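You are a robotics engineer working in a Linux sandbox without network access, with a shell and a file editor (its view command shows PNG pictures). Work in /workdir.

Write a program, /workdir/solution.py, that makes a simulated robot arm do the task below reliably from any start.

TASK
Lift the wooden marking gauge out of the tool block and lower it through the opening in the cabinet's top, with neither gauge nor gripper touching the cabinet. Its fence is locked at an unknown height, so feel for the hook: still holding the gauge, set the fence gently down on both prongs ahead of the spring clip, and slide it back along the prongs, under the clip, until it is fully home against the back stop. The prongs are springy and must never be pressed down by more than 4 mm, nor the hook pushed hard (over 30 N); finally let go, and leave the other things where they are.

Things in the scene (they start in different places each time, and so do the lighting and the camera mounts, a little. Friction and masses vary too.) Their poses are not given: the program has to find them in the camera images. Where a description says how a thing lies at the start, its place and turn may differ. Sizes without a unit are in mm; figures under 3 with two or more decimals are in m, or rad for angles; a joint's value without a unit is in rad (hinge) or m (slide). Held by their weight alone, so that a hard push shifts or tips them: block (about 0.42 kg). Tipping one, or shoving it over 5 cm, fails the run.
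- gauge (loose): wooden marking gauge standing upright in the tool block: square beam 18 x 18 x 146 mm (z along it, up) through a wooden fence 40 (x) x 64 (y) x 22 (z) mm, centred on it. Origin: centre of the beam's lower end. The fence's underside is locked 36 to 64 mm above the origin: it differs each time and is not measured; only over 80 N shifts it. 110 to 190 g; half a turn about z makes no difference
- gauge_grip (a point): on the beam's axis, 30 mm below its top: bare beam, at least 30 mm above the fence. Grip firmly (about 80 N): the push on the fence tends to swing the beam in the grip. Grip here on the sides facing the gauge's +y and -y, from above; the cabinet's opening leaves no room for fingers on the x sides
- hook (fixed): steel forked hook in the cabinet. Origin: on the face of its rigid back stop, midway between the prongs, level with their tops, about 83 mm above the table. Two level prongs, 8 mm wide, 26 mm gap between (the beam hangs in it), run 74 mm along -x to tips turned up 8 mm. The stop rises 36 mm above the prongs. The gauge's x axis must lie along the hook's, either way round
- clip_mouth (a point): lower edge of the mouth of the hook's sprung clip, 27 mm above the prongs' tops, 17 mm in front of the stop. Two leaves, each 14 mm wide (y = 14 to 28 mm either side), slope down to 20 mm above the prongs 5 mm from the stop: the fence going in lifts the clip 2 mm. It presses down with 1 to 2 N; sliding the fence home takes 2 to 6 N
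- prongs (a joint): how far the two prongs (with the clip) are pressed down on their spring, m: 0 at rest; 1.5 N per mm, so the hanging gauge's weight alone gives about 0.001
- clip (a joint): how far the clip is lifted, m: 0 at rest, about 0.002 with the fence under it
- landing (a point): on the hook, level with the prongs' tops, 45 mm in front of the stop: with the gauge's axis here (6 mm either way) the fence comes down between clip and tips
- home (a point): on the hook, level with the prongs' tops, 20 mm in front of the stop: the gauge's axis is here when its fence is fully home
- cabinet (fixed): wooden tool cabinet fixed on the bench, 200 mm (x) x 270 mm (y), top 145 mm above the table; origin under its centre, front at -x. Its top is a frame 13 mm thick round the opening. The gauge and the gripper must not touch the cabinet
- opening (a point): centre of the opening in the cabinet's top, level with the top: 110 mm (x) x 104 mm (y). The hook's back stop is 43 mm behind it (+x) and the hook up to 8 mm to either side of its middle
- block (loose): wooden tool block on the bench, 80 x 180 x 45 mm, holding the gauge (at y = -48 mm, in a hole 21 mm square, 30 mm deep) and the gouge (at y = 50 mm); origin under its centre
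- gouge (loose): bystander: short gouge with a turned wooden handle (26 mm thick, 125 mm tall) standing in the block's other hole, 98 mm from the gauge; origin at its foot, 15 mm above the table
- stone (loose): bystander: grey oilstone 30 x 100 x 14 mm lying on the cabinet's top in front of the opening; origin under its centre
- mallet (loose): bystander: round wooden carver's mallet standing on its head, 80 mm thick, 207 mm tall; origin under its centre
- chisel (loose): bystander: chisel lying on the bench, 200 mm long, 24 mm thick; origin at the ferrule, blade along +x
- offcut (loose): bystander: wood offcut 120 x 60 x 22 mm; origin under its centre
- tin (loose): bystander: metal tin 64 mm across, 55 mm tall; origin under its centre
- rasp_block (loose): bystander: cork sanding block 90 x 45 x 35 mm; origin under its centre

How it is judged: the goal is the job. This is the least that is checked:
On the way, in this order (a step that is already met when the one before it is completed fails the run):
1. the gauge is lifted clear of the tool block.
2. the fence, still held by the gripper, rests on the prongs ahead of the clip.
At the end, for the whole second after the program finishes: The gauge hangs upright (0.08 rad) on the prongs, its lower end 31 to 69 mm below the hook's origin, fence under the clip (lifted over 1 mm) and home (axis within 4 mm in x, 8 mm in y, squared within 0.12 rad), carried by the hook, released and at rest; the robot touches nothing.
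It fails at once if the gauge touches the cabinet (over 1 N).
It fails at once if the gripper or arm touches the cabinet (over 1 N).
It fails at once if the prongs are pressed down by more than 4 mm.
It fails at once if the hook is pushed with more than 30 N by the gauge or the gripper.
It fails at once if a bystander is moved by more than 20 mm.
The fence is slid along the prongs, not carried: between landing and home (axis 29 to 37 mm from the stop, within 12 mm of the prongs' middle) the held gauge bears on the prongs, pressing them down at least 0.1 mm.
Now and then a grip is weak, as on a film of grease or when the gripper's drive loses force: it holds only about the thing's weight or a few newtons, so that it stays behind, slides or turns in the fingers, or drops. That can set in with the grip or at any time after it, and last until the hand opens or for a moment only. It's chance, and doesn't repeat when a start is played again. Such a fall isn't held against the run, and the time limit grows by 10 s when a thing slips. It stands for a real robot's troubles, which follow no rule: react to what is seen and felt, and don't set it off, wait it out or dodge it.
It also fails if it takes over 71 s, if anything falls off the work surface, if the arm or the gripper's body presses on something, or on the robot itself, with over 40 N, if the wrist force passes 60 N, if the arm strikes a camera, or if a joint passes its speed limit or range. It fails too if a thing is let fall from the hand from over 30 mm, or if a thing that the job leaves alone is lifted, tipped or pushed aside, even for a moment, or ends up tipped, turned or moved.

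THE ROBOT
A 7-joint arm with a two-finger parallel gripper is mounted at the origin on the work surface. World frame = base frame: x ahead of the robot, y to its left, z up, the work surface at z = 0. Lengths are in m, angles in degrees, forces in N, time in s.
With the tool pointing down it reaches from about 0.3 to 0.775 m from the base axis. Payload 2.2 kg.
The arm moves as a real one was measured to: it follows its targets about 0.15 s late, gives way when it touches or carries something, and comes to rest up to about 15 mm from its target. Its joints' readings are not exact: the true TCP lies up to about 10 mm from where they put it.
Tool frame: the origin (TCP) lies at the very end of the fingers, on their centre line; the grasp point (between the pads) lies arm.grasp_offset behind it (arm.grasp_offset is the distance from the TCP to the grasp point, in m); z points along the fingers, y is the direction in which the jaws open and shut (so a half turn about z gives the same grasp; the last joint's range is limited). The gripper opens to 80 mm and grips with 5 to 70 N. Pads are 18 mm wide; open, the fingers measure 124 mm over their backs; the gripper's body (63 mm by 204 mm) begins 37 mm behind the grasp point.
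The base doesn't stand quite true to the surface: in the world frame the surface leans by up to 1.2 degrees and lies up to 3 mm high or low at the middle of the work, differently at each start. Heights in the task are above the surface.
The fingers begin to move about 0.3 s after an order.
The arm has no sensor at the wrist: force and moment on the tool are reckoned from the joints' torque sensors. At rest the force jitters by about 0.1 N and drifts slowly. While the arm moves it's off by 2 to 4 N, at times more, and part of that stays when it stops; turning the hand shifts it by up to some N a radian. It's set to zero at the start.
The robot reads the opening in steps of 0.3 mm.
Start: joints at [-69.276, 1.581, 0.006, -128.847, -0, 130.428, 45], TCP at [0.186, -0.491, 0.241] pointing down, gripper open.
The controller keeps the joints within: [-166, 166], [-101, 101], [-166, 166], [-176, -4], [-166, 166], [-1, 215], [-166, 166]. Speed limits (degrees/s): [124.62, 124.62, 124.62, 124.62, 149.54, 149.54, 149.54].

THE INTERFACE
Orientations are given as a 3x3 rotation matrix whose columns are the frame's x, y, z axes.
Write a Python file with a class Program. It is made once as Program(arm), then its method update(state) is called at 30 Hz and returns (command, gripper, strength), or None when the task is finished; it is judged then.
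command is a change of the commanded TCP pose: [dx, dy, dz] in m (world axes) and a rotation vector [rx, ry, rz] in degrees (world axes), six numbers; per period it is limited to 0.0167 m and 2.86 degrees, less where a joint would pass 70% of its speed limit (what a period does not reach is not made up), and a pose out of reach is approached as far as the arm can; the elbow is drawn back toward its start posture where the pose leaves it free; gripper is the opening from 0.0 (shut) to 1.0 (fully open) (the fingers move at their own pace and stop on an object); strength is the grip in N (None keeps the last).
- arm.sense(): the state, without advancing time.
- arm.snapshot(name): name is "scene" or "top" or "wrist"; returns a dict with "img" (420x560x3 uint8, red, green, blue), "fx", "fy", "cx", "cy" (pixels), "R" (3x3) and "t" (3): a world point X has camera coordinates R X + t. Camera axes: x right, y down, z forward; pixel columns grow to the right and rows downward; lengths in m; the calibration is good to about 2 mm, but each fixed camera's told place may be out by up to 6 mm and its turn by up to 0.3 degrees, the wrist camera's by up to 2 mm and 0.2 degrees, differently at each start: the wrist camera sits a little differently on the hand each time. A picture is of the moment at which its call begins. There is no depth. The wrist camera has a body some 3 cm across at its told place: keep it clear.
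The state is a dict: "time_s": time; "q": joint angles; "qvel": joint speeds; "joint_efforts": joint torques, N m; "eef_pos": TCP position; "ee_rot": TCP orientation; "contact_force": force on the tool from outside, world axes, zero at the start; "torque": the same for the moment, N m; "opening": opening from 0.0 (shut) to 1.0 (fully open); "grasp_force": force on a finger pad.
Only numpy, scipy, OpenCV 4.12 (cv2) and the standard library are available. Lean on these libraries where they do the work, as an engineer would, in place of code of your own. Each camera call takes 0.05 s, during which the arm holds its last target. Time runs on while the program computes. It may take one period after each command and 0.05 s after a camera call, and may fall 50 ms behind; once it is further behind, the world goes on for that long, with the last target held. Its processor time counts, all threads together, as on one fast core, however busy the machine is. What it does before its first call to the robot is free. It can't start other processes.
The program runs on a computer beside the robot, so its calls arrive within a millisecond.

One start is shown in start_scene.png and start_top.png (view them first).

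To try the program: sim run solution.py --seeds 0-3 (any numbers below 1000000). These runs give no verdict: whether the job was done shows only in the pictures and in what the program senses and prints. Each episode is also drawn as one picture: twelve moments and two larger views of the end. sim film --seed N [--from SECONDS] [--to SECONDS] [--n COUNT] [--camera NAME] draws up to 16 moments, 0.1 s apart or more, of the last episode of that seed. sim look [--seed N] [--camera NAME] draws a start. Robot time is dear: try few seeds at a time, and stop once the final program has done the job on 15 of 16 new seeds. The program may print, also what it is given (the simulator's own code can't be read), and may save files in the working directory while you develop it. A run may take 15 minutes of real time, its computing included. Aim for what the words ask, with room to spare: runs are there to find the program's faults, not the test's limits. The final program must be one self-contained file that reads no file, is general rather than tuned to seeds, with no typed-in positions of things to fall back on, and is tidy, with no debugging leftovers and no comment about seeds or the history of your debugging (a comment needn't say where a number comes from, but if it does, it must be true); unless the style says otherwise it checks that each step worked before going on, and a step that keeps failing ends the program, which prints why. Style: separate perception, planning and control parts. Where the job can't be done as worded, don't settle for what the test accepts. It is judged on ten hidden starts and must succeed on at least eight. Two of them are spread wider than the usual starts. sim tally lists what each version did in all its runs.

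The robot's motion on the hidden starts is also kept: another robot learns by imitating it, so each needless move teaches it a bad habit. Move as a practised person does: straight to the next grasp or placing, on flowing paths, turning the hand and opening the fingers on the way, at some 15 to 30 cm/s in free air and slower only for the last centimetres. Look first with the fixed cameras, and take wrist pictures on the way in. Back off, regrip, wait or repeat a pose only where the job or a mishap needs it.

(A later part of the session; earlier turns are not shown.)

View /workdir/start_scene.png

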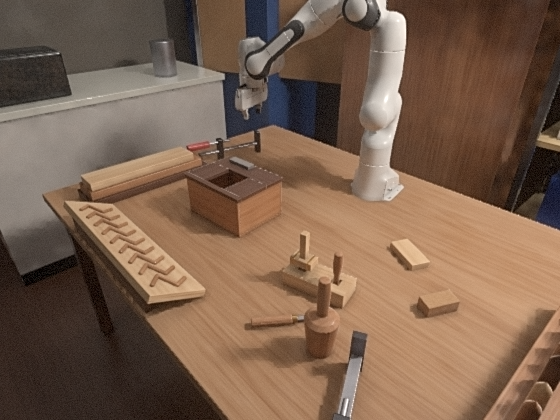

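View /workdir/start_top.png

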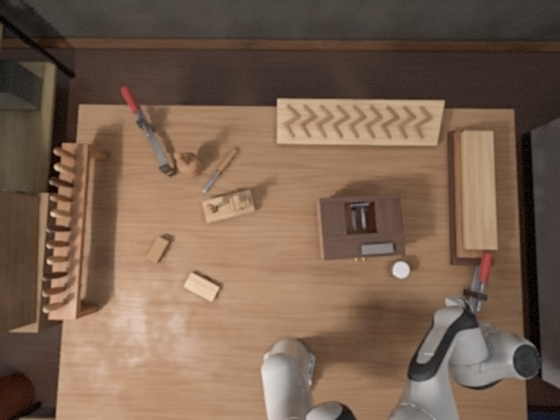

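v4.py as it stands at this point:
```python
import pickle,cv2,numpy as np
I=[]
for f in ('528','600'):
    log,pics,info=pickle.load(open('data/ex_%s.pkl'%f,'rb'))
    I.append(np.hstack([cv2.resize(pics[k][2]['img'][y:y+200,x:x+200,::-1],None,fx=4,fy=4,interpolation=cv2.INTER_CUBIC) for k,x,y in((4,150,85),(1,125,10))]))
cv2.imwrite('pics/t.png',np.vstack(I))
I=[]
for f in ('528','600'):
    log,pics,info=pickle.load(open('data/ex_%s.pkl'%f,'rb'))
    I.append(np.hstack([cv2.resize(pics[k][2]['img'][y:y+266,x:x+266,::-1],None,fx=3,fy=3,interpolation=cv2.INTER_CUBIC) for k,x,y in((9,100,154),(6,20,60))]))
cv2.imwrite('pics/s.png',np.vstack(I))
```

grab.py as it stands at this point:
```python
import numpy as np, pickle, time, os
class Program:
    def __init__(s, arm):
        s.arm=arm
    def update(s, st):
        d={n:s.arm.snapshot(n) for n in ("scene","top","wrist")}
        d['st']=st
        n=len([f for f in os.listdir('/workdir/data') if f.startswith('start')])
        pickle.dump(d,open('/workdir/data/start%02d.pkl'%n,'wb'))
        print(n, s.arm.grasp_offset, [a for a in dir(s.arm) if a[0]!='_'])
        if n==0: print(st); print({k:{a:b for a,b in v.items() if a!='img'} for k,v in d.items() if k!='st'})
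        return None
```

```bash
cd /workdir; cat > p_head.py <<'E'
"""Take the marking gauge out of the tool block and hang it on the hook in the cabinet.

Perception  edge models fitted to the fixed cameras' and the wrist camera's pictures
Planning    tool poses and smooth timed paths
Control     a pose servo against lag and joint friction, and the sense of touch
Task        the steps, their checks and the answers to a slipping grip
"""
from collections import deque, namedtuple
from itertools import product

import cv2
import numpy as np
from scipy.ndimage import gaussian_filter1d
from scipy.spatial.transform import Rotation

cv2.setNumThreads(1)

MM = 1e-3
DEG = np.pi / 180
X, Y, Z = np.eye(3)

# Sizes of the things, m.
BEAM_LENGTH = 146 * MM
BEAM_WIDTH = 18 * MM
GRIP_HEIGHT = 116 * MM          # above the gauge's lower end
FENCE_SIZE = np.array([40, 64, 22]) * MM
BLOCK_SIZE = np.array([80, 180, 45]) * MM
GAUGE_SEAT = np.array([0, -48, 15]) * MM    # in the block's frame
GOUGE_TOP = np.array([0, 50, 125]) * MM
CABINET_HEIGHT = 145 * MM
TOP_SIZE = np.array([206, 270]) * MM        # with the overhang
TOP_CENTRE = -30 * MM                       # along x from the opening's centre
OPENING_SIZE = np.array([110, 104]) * MM
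STONE_HEIGHT = 14 * MM
HOOK_PLACE = np.array([43, 0, -62]) * MM    # from the opening's centre
LANDING = -45 * MM                          # the gauge's axis along the hook's x
HOME = -20 * MM
PRONG_STIFFNESS = 1500.0                    # N/m


class Failure(Exception):
    """A step that cannot be made to work."""


def frame(position=(0, 0, 0), rotation=np.eye(3)):
    T = np.eye(4)
    T[:3, :3], T[:3, 3] = rotation, position
    return T


def turn(rotvec):
    return cv2.Rodrigues(np.asarray(rotvec, float))[0]


def rotvec(R):
    return Rotation.from_matrix(R).as_rotvec()


def apply(T, points):
    return points @ T[:3, :3].T + T[:3, 3]


def inverse(T):
    return frame(-T[:3, :3].T @ T[:3, 3], T[:3, :3].T)


def heading(T):
    return np.arctan2(T[1, 0], T[0, 0])


E
cat > p_perc.py <<'E'
# ------------------------------------------------------------------ perception

# Colour steps, as weights on the gradient of log(red, green, blue) going out of a part.
ANY = (0, 0, 0)
DARKER = (-1 / 3, -1 / 3, -1 / 3)
LIGHTER = (1 / 3, 1 / 3, 1 / 3)
OFF_BRASS = (0, -2, 2)
OFF_STEEL = (0.4, -0.3, -0.7)
OFF_CLIP = (1.2, 0, -0.9)
COLOUR_AXES = np.array([[1 / 3, 1 / 3, 1 / 3], [1.5, -1.5, 0], [0, 1.5, -1.5]], np.float32)
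LOG = np.log(np.arange(256, dtype=np.float32) + 12)


class View:
    """A picture with its camera, in the world frame or in the given frame."""

    def __init__(self, shot, base=np.eye(4)):
        self.log = cv2.LUT(shot["img"], LOG)
        self.K = np.array([[shot["fx"], 0, shot["cx"]], [0, shot["fy"], shot["cy"]], [0, 0, 1]])
        self.T = frame(shot["t"], shot["R"]) @ base
        self.eye = inverse(self.T)[:3, 3]

    def project(self, points):
        p = apply(self.T, points) @ self.K.T
        return p[..., :2] / np.maximum(p[..., 2:], 0.01)

    def sample(self, pixels):
        flat = pixels.reshape(len(pixels), -1, 2).astype(np.float32)
        colours = cv2.remap(self.log, flat, None, cv2.INTER_LINEAR, borderMode=cv2.BORDER_REPLICATE)
        return colours.reshape(*pixels.shape[:-1], 3)

    def contains(self, pixels):
        return np.all((pixels > 3) & (pixels < np.array(self.log.shape[1::-1]) - 4), axis=-1)


class Model:
    """Edges and opaque boxes, linear in a few shape parameters. Described in mm."""

    def __init__(self, describe, shapes):
        def arrays(shape):
            edges, boxes = describe(*shape)
            pieces, styles = [], []
            for a, b, outward, step, count in edges:
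                cuts = np.linspace(a, b, count + 1)
                pieces += zip(0.9 * cuts[:-1] + 0.1 * cuts[1:], 0.1 * cuts[:-1] + 0.9 * cuts[1:])
                styles += [(outward, step)] * count
            return np.array(pieces), np.array(boxes, float), np.array(styles, float)

        pieces, boxes, styles = arrays(np.zeros(shapes))
        changed = [arrays(unit) for unit in np.eye(shapes)]
        self.pieces, self.boxes = pieces * MM, boxes * MM
        self.piece_rates = np.stack([c[0] - pieces for c in changed], axis=-1)
        self.box_rates = np.stack([c[1] - boxes for c in changed], axis=-1)
        self.outward, self.steps = styles[:, 0], styles[:, 1]


def rectangle(xs, ys, z, step, counts, hole=False):
    """The four edges of a level rectangle."""
    s = -1 if hole else 1
    along_x = [((xs[0], y, z), (xs[1], y, z), s * o * Y, step, counts[0]) for y, o in zip(ys, (-1, 1))]
    along_y = [((x, ys[0], z), (x, ys[1], z), s * o * X, step, counts[1]) for x, o in zip(xs, (-1, 1))]
    return along_x + along_y


def uprights(xs, ys, zs, count):
    return [((x, y, zs[0]), (x, y, zs[1]), X, ANY, count) for x, y in product(xs, ys)]


def describe_gauge(fence):
    """Origin: middle of the fence's underside, which lies `fence` above the lower end."""
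    top = 146 - fence
    edges = (rectangle((-20, 20), (-32, 32), 22, ANY, (3, 5))
             + rectangle((-20, 20), (-32, 32), 0, ANY, (3, 5))
             + rectangle((-9, 9), (-9, 9), top, ANY, (3, 3))
             + rectangle((-9, 9), (-9, 9), 22, ANY, (2, 2))
             + uprights((-9, 9), (-9, 9), (22, top), 6))
    for side, (y, outward) in product((-1, 1), ((18, -Y), (24, Y))):
        edges.append(((-20, side * y, 22), (20, side * y, 22), side * outward, OFF_BRASS, 4))
        edges += [((x, side * y, 0), (x, side * y, 22), side * outward, OFF_BRASS, 1) for x in (-20, 20)]
    return edges, [((-20, -32, 0), (20, 32, 22)), ((-9, -9, -fence), (9, 9, top))]


def describe_block(fence):
    """The block with the gauge's upper part and the gouge standing in it."""
    edges = (rectangle((-40, 40), (-90, 90), 45, ANY, (3, 7))
             + rectangle((-40, 40), (-90, 90), 0, ANY, (2, 3))
             + rectangle((-10.5, 10.5), (39.5, 60.5), 45, LIGHTER, (1, 1), hole=True)
             + rectangle((-9, 9), (-57, -39), 161, ANY, (1, 1))
             + uprights((-9, 9), (-57, -39), (101, 161), 2)
             + uprights((-40, 40), (-90, 90), (0, 45), 1))
    boxes = [((-40, -90, 0), (40, 90, 45)), ((-9, -57, 15), (9, -39, 161)),
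             ((-20, -80, 15 + fence), (20, -16, 37 + fence)), ((-11, 39, 70), (11, 61, 140))]
    return edges, boxes


def describe_cabinet(dx, dy, dz):
    """Origin: centre of the opening. The hook is shifted by (dx, dy, dz) from its usual place."""
    hook = rectangle((0, 6), (-32, 32), 36, OFF_STEEL, (1, 5))[:2]
    hook += [((0, -32, 36), (0, 32, 36), -X, DARKER, 5)]
    for s in (-1, 1):
        hook += [((-20, s * 13, 0), (-70, s * 13, 0), -s * Y, OFF_STEEL, 5),
                 ((-20, s * 21, 0), (-70, s * 21, 0), s * Y, OFF_STEEL, 5),
                 ((-78, s * 13, 8), (-78, s * 21, 8), -X, OFF_STEEL, 2),
                 ((-17, s * 21, 28), (-17, s * 28, 28), -X, OFF_CLIP, 2),
                 ((-17, s * 28, 28), (-7, s * 28, 22), s * Y, OFF_CLIP, 2)]
    at = HOOK_PLACE / MM + (dx, dy, dz)
    edges = [(at + a, at + b, *rest) for a, b, *rest in hook]
    edges += rectangle((-55, 55), (-52, 52), 0, LIGHTER, (6, 6))
    edges += rectangle((-133, 73), (-135, 135), 0, ANY, (4, 6))
    boxes = [((-133, -135, -13), (-55, 135, 0)), ((55, -135, -13), (73, 135, 0)),
             ((-55, -135, -13), (55, -52, 0)), ((-55, 52, -13), (55, 135, 0)),
             (at + (0, -32, 0), at + (6, 32, 36))]
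    return edges, boxes


GAUGE = Model(describe_gauge, 1)
BLOCK = Model(describe_block, 1)
CABINET = Model(describe_cabinet, 3)


def finger_boxes(opening):
    """What the fingers hide, in the tool frame."""
    inner = opening / 2 - 1 * MM
    boxes = [((-11 * MM, inner, -22 * MM), (11 * MM, inner + 17 * MM, 2 * MM)),
             ((-13 * MM, inner + 4 * MM, -60 * MM), (13 * MM, inner + 28 * MM, -18 * MM))]
    return np.array(boxes + [np.sort(np.array(b) * (1, -1, 1), axis=0) for b in boxes])


def hidden(points, eye, T, boxes):
    """Which points lie behind any of the boxes, which are given in frame T."""
    back = inverse(T)
    eye = apply(back, eye)
    rays = (apply(back, points) - eye)[:, None] + 1e-12
    a, b = (boxes[:, 0] + 0.2 * MM - eye) / rays, (boxes[:, 1] - 0.2 * MM - eye) / rays
    enter, leave = np.minimum(a, b).max(-1), np.maximum(a, b).min(-1)
    return np.any((enter < leave) & (enter < 1) & (leave > 0), axis=1)


class Estimate:
    """A model's pose and shape, with the covariance of (shift, turn, shape) in the model's axes."""

    def __init__(self, model, pose, shape, covariance, quality=0.0):
        self.model, self.pose, self.shape = model, pose, np.array(shape, float)
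        self.covariance, self.quality = covariance, quality

    def moved(self, change):
        pose = self.pose @ frame(change[:3], turn(change[3:6]))
        return Estimate(self.model, pose, self.shape + change[6:], self.covariance)

    def loosened(self, extra):
        return Estimate(self.model, self.pose, self.shape, self.covariance + extra, self.quality)

    def solids(self):
        return self.pose, self.model.boxes + self.model.box_rates @ self.shape


def spread(shift, angles, shape):
    """A covariance from standard deviations in mm, degrees and mm."""
    return np.diag(np.r_[np.multiply(shift, MM), np.multiply(angles, DEG), np.multiply(shape, MM)] ** 2)


Pieces = namedtuple("Pieces", "ends normals steps jacobian")


def visible_pieces(estimate, view, covers):
    """The edge pieces that the view shows, and how far they move across per unit of change."""
    model, pose = estimate.model, estimate.pose
    local = model.pieces + model.piece_rates @ estimate.shape
    world = apply(pose, local)
    ends = view.project(world)
    length = np.linalg.norm(ends[:, 1] - ends[:, 0], axis=1)
    seen = view.contains(ends).all(1) & (length > 2)
    for T, boxes in (estimate.solids(), *covers):
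        seen &= ~hidden(world.reshape(-1, 3), view.eye, T, boxes).reshape(-1, 2).any(1)
    ends, middle = ends[seen], local[seen].mean(1)
    normals = (ends[:, 1] - ends[:, 0])[:, ::-1] * (1, -1) / length[seen, None]
    near = view.project(apply(pose, middle[:, None] + 1e-5 * np.vstack([np.zeros(3), np.eye(3)])))
    rate = np.einsum("nkp,np->nk", near[:, 1:] - near[:, :1], normals) / 1e-5
    sign = np.where((rate * model.outward[seen]).sum(1) < 0, -1, 1)[:, None]
    rate, normals = rate * sign, normals * sign
    shape_rate = np.einsum("nk,nks->ns", rate, model.piece_rates[seen].mean(1))
    return Pieces(ends, normals, model.steps[seen], np.hstack([rate, np.cross(middle, rate), shape_rate]))


def edge_profiles(view, pieces, reach):
    """Strength of the expected colour step at each pixel across each piece."""
    along = np.linspace(pieces.ends[:, 0], pieces.ends[:, 1], 6, axis=1)
    across = np.arange(-reach - 1, reach + 2)[:, None] * pieces.normals[:, None]
    colour = view.sample(along[:, :, None] + across[:, None]).mean(1)
    slope = (colour[:, 2:] - colour[:, :-2]) / 2
    signed = np.maximum(np.einsum("nsc,nc->ns", slope, pieces.steps), 0)
    return np.where(pieces.steps.any(1)[:, None], signed, np.linalg.norm(slope @ COLOUR_AXES.T, axis=2))


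def saturate(strength):
    return strength ** 2 / (strength ** 2 + 0.04 ** 2)


def coarse_match(view, pieces, covariance):
    """The best change on a grid along the three ways in which the picture is least certain."""
    root = np.linalg.cholesky(covariance)
    count = len(pieces.ends)
    _, sizes, ways = np.linalg.svd(pieces.jacobian @ root / np.sqrt(count), full_matrices=False)
    axes = [np.linspace(-3, 3, 2 * min(int(2.5 * size), most) + 1) * (size > 0.4)
            for size, most in zip(sizes, (20, 16, 4))]
    grid = np.stack(np.meshgrid(*axes), axis=-1).reshape(-1, 3)
    grid = grid[np.linalg.norm(grid, axis=1) <= 3.01]
    changes = grid @ (root @ ways[:3].T).T
    shifts = changes @ pieces.jacobian.T
    reach = int(min(np.abs(shifts).max(), 70)) + 2
    strength = saturate(edge_profiles(view, pieces, reach))
    strength = gaussian_filter1d(strength, 1.3, axis=1) - 0.7 * gaussian_filter1d(strength, 6, axis=1)
    index = np.clip(np.rint(shifts).astype(int) + reach, 0, 2 * reach)
    score = strength[np.arange(count), index].sum(1) - 0.25 * (grid ** 2).sum(1)
    return changes[np.argmax(score)]


def fit(prior, view, covers=()):
    """Update an estimate from one view. Its quality is the share of pieces that lie on an edge."""
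    pieces = visible_pieces(prior, view, covers)
    if len(pieces.ends) < 15:
        return Estimate(prior.model, prior.pose, prior.shape, prior.covariance)
    change = coarse_match(view, pieces, prior.covariance)
    prior_information = np.linalg.inv(prior.covariance)
    for window in (3.0, 2.2, 1.6, 1.2):
        pieces = visible_pieces(prior.moved(change), view, covers)
        if len(pieces.ends) < 15:
            return Estimate(prior.model, prior.pose, prior.shape, prior.covariance)
        profile = edge_profiles(view, pieces, 8)
        before, centre, after = profile[:, :-2], profile[:, 1:-1], profile[:, 2:]
        offsets = np.arange(-7, 8) + 0.5 * (after - before) / np.maximum(2 * centre - before - after, 1e-6)
        merit = centre * (centre >= np.maximum(before, after)) * np.exp(-0.5 * (np.arange(-7, 8) / window) ** 2)
        best = (np.arange(len(merit)), merit.argmax(1))
        offset, trust = np.clip(offsets[best], -8, 8), saturate(centre[best]) * (merit[best] > 0)
        J, step = pieces.jacobian, np.zeros(len(change))
        for _ in range(4):
            miss = offset - J @ step
            weight = trust / (1 + (miss / (0.6 * window)) ** 2) ** 2
            information = prior_information + J.T @ (weight[:, None] * J)
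            step = np.linalg.solve(information, J.T @ (weight * offset) - prior_information @ change)
        change = change + step
    result = prior.moved(change)
    result.covariance = np.linalg.inv(information)
    result.quality = float(np.mean((np.abs(miss) < 1.2) & (trust > 0.15)))
    return result


def find_outlines(view, height, outlines, count):
    """Poses within reach at which level rectangles (x, size, colour step) fit best, best first."""
    cell, cells = 4 * MM, 220
    centre = np.array([0.45, 0, height])
    images = [view.log @ np.float32(step) for _, _, step in outlines]
    offsets = (np.arange(cells) - cells / 2) * cell
    found = []
    for yaw in np.arange(-90, 90, 4) * DEG:
        R = turn(yaw * Z)
        corner = centre + R @ (offsets[0], offsets[0], 0)
        H = view.K @ np.c_[view.T[:3, :3] @ R[:, :2] * cell, apply(view.T, corner)]
        scores = []
        for image, (_, size, _) in zip(images, outlines):
            plan = cv2.warpPerspective(image, H, (cells, cells), flags=cv2.INTER_LINEAR | cv2.WARP_INVERSE_MAP,
                                       borderMode=cv2.BORDER_REPLICATE)
            nx, ny = np.rint(np.array(size[:2]) / 2 / cell).astype(int)
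            gx = cv2.blur(np.tanh(cv2.Sobel(plan, -1, 1, 0, scale=2.5)), (1, 2 * ny - 1))
            gy = cv2.blur(np.tanh(cv2.Sobel(plan, -1, 0, 1, scale=2.5)), (2 * nx - 1, 1))
            sides = np.stack([np.roll(gx, -nx, 1), -np.roll(gx, nx, 1), np.roll(gy, -ny, 0), -np.roll(gy, ny, 0)])
            scores.append(sides.mean(0) + 0.5 * sides.min(0))
        base = -R.T @ centre
        radius = np.hypot(offsets - base[0], offsets[:, None] - base[1])
        for way in (1, -1):
            total = sum(np.roll(s, -way * round(o[0] / cell), 1) for s, o in zip(scores, outlines))
            _, score, _, (i, j) = cv2.minMaxLoc(total * ((radius > 0.25) & (radius < 0.83)))
            found.append((score, frame(centre + R @ (offsets[i], offsets[j], 0), R * (way, way, 1))))
    kept = []
    for score, pose in sorted(found, key=lambda f: -f[0]):
        if all(np.linalg.norm(pose[:3, 3] - other[:3, 3]) > 0.04 for _, other in kept):
            kept.append((score, pose))
    return kept[:count]


def find_cabinet(top):
    outlines = [(0, OPENING_SIZE, LIGHTER), (TOP_CENTRE, TOP_SIZE, (0, 3, -2))]
    score, pose = find_outlines(top, CABINET_HEIGHT, outlines, 1)[0]
    if score < 1.0:
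        raise Failure("the cabinet is not in the top picture")
    guess = Estimate(CABINET, pose, np.zeros(3), spread((3, 3, 3), (0.5, 0.5, 2), (0.3, 5, 2)))
    return Estimate(CABINET, fit(guess, top).pose, np.zeros(3), spread((7, 7, 6), (0.8, 0.8, 1.5), (0.3, 5, 3)))


def find_block(top, scene):
    """Of the light rectangles seen from above, the one that is also a block with tools from the side."""
    rated = []
    for score, pose in find_outlines(top, BLOCK_SIZE[2], [(0, BLOCK_SIZE, DARKER)], 3):
        pose = pose @ frame(-BLOCK_SIZE[2] * Z)
        ends = [pose, pose @ frame(rotation=turn(np.pi * Z))]
        handle = np.linspace(GOUGE_TOP * (1, 1, 0.4), GOUGE_TOP, 8)
        pose = min(ends, key=lambda T: top.sample(top.project(apply(T, handle))[None])[..., 1].mean())
        block = fit(Estimate(BLOCK, pose, [50 * MM], spread((3, 3, 2), (0.5, 0.5, 2), [8])), top)
        aside = fit(block.loosened(spread((5, 5, 3), (0.3, 0.3, 1), [0])), scene)
        rated.append((score + 2 * aside.quality, block))
    score, block = max(rated, key=lambda r: r[0])
    if score < 1.5:
        raise Failure("the tool block is not in the pictures")
    return Estimate(BLOCK, block.pose, [50 * MM], spread((7, 7, 5), (0.8, 0.8, 2), [8]))


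def gauge_in(block):
    """Where the gauge is expected, given the block; a higher fence raises the gauge's frame."""
    pose = block.pose @ frame(GAUGE_SEAT + 50 * MM * Z)
    covariance = spread((1.2, 1.2, 0.7), (0.8, 0.8, 2), [0.3])
    covariance[:6, :6] += block.covariance[:6, :6]
    fence = np.array([0, 0, 1, 0, 0, 0, 1]) * 8 * MM
    return Estimate(GAUGE, pose, [50 * MM], covariance + np.outer(fence, fence))


def hook_pose(cabinet):
    return cabinet.pose @ frame(HOOK_PLACE + cabinet.shape)


E
cat > dbg.py <<'E'
import numpy as np, cv2
def overlay(S,shot,view,ests,covers=(),sc=3,size=260,txt=''):
    im=cv2.resize(np.ascontiguousarray(shot['img'][...,::-1]),None,fx=sc,fy=sc,interpolation=cv2.INTER_CUBIC); c=None
    for e,col in zip(ests,[(0,255,0),(255,0,255),(255,255,0)]):
        p=S['visible_pieces'](e,view,covers if e.model is not S['GAUGE'] else covers[:1])
        for a,b in (p.ends+.5)*sc-.5: cv2.line(im,tuple((a*16).astype(int)),tuple((b*16).astype(int)),col,1,cv2.LINE_AA,4)
        if c is None: c=np.median(p.ends.reshape(-1,2),0) if len(p.ends) else np.array([280,210])
    x=int(np.clip(c[0]-size/2,0,560-size));y=int(np.clip(c[1]-size/2,0,420-size))
    im=im[y*sc:(y+size)*sc,x*sc:(x+size)*sc].copy(); cv2.putText(im,txt,(5,18),0,.6,(255,255,255),2); return im
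def sheet(I,n,fn):
    I=list(I); I+=[I[0]*0]*(-len(I)%n); cv2.imwrite(fn,np.vstack([np.hstack(I[i:i+n]) for i in range(0,len(I),n)]))
E
cat > t1.py <<'E'
import pickle,time
exec(open('p_head.py').read()+open('p_perc.py').read())
from dbg import *
import glob
np.set_printoptions(precision=3,suppress=True,linewidth=150)
I=[]
for f in sorted(glob.glob('data/start*.pkl')):
    d=pickle.load(open(f,'rb')); t=time.time(); top,sc=View(d['top']),View(d['scene'])
    c=find_cabinet(top); b=find_block(top,sc)
    print(f,round(time.time()-t,2),c.pose[:3,3],round(heading(c.pose)/DEG,1),b.pose[:3,3],round(heading(b.pose)/DEG,1),
      np.array([s for s,_ in find_outlines(top,CABINET_HEIGHT,[(0, OPENING_SIZE, LIGHTER), (TOP_CENTRE, TOP_SIZE, (0, 3, -2))],2)]),np.array([s for s,_ in find_outlines(top,.045,[(0,BLOCK_SIZE,DARKER)],2)]),fit(b,sc).quality)
    I+=[overlay(globals(),d['top'],top,[c],size=110),overlay(globals(),d['scene'],sc,[fit(b,sc)],size=110)]
sheet(I[:24],6,'pics/t.png')
I=[]
for f,s in (('528',3),('600',4)):
    d=pickle.load(open('data/start%02d.pkl'%s,'rb'));top,sc=View(d['top']),View(d['scene'])
    c=find_cabinet(top); b=find_block(top,sc)
    log,pics,info=pickle.load(open('data/ex_%s.pkl'%f,'rb'))
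    for k,(tag,st,shot) in enumerate(pics):
        v=View(shot); cov=[(frame(st['eef_pos'],st['ee_rot']),finger_boxes(st['opening']*.08))]; t=time.time()
        if 1<=k<=4: e=fit(c,v,cov)
        elif k>=6:
            bb=fit(b,v,cov); print('   block',bb.pose[:3,3]*1e3,bb.quality); e=fit(gauge_in(bb),v,cov)
        else: continue
        print(tag,round(time.time()-t,3),e.pose[:3,3]*1e3,rotvec(e.pose[:3,:3])/DEG,e.shape*1e3,round(e.quality,2),np.sqrt(np.diag(e.covariance))*1e3)
        I.append(overlay(globals(),shot,v,[e],cov,sc=2,size=240))
sheet(I,4,'pics/s.png')
E
python3 t1.py
```

View /workdir/pics/t.png

View /workdir/pics/s.png

```text
data/start00.pkl 0.2 [ 0.633 -0.203  0.144] 13.6 [0.566 0.157 0.   ] 14.5 [2.652 1.105] [1.336 0.856] 0.8285714285714286
data/start01.pkl 0.17 [ 0.441 -0.177  0.145] -11.1 [0.498 0.133 0.   ] 8.8 [2.564 0.87 ] [1.436 0.738] 0.7941176470588235
data/start02.pkl 0.18 [ 0.478 -0.147  0.145] -13.9 [0.615 0.125 0.   ] -25.6 [2.736 1.259] [1.18  0.822] 0.7297297297297297
data/start03.pkl 0.17 [ 0.529 -0.312  0.146] 2.3 [0.372 0.31  0.   ] 4.9 [2.181 0.847] [1.254 0.704] 0.7714285714285715
data/start04.pkl 0.16 [ 0.603 -0.119  0.145] -11.2 [0.637 0.323 0.   ] 13.8 [2.779 0.985] [1.297 0.642] 0.7714285714285715
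data/start05.pkl 0.16 [ 0.469 -0.062  0.144] -6.2 [0.5  0.21 0.  ] 22.9 [2.337 0.898] [1.407 0.713] 0.7714285714285715
data/start06.pkl 0.16 [ 0.468 -0.184  0.145] -7.4 [ 0.547  0.177 -0.   ] -2.7 [2.672 0.947] [1.309 0.731] 0.7777777777777778
data/start07.pkl 0.17 [ 0.45  -0.169  0.145] -3.0 [0.362 0.323 0.   ] 23.8 [1.975 0.89 ] [0.892 0.767] 0.7714285714285715
data/start08.pkl 0.16 [ 0.554 -0.122  0.145] 8.7 [0.436 0.152 0.   ] -16.7 [2.574 1.076] [1.392 0.751] 0.8
data/start09.pkl 0.16 [ 0.621 -0.266  0.145] 8.4 [0.443 0.123 0.   ] 17.0 [2.831 1.214] [1.338 0.81 ] 0.7714285714285715
data/start10.pkl 0.16 [ 0.662 -0.114  0.145] -10.4 [0.506 0.237 0.   ] 13.3 [2.585 1.004] [1.398 0.803] 0.8285714285714286
data/start11.pkl 0.16 [ 0.434 -0.317  0.145] -13.1 [ 0.344  0.303 -0.   ] -11.2 [2.204 1.024] [1.278 0.718] 0.8333333333333334
cab 0.012 [ 531.17  -317.09   148.183] [-0.543 -0.082  1.642] [ 0.059 -1.86   2.07 ] 0.75 [0.215 0.231 0.526 5.692 6.861 3.181 0.241 0.467 1.852]
cab 0.009 [ 530.985 -316.3    146.408] [-0.907  0.517  2.252] [-0.011 -2.446  2.05 ] 0.71 [0.295 0.32  0.782 7.215 6.887 3.758 0.284 0.468 1.471]
cab2 0.008 [ 531.029 -314.626  146.065] [-0.356  0.032  2.058] [ 0.029 -3.075  3.047] 0.68 [0.205 0.318 0.568 8.808 6.88  4.055 0.286 0.438 1.068]
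slow2 0.008 [ 532.484 -315.204  148.71 ] [-0.348 -0.136  2.097] [-0.049 -1.704  2.206] 0.74 [0.234 0.312 0.382 7.662 5.667 4.296 0.234 0.343 0.671]
   block [382.499 313.386   1.854] 0.6774193548387096
g 0.01 [384.239 265.807  81.164] [ 0.259 -1.685  4.593] [62.718] 0.77 [ 0.516  0.667  1.532  9.063  8.14  10.852  1.417]
   block [381.526 314.339   1.587] 0.75
g 0.01 [383.364 266.971  81.317] [ 0.533 -1.464  4.271] [61.509] 0.71 [0.53  0.378 1.755 6.117 8.907 9.77  1.864]
   block [380.592 314.994   1.752] 0.6875
g2 0.01 [383.465 266.641  86.235] [-0.353 -0.097  4.233] [68.502] 0.59 [ 0.437  0.276  1.168  5.564 11.808  8.721  1.544]
   block [379.462 315.861   1.869] 0.8148148148148148
g3 0.012 [382.684 267.107  85.919] [-0.008  0.079  4.113] [69.292] 0.65 [ 0.315  0.176  0.61   3.682 10.06   6.752  0.706]
cab 0.01 [ 609.826 -129.364  148.32 ] [  0.237   0.523 -11.973] [-0.101 -3.098  0.929] 0.59 [ 0.305  0.451  0.712 10.398  8.274  5.304  0.253  0.663  1.735]
cab 0.01 [ 611.905 -128.909  147.772] [ -0.479  -0.224 -12.588] [ 0.021 -4.264 -0.405] 0.69 [ 0.225  0.232  0.754  8.481 10.119  3.784  0.258  0.489  2.315]
cab2 0.01 [ 610.143 -134.788  152.801] [  0.057  -0.49  -12.654] [0.104 3.029 0.95 ] 0.74 [0.16  0.292 0.521 9.182 8.015 3.436 0.232 0.434 1.315]
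slow2 0.009 [ 611.909 -127.134  149.649] [  0.217   0.498 -11.667] [ 0.022 -4.617  5.584] 0.63 [0.222 0.337 0.546 9.041 7.79  4.148 0.242 0.392 0.97 ]
   block [647.716 332.109   3.326] 0.5882352941176471
g 0.011 [658.378 285.906  77.928] [-0.041 -0.085 14.358] [59.421] 0.41 [ 0.417  0.736  3.566 12.616  6.703 15.001  3.32 ]
   block [651.527 316.819   5.399] 0.875
g 0.01 [661.889 271.489  80.162] [-0.674 -0.168 15.578] [59.741] 0.74 [0.457 0.371 1.907 5.806 7.817 9.985 2.075]
   block [649.683 319.253   1.913] 0.7
g2 0.011 [660.946 272.224  81.692] [ 0.606 -0.794 15.205] [63.722] 0.72 [0.398 0.239 1.119 4.037 8.017 9.029 1.307]
   block [646.472 326.829  -2.372] 0.5555555555555556
g3 0.012 [658.754 282.188  53.973] [-0.618  0.122 14.043] [41.665] 0.37 [ 0.622  0.297  1.345  4.14  13.076 12.463  1.429]
```

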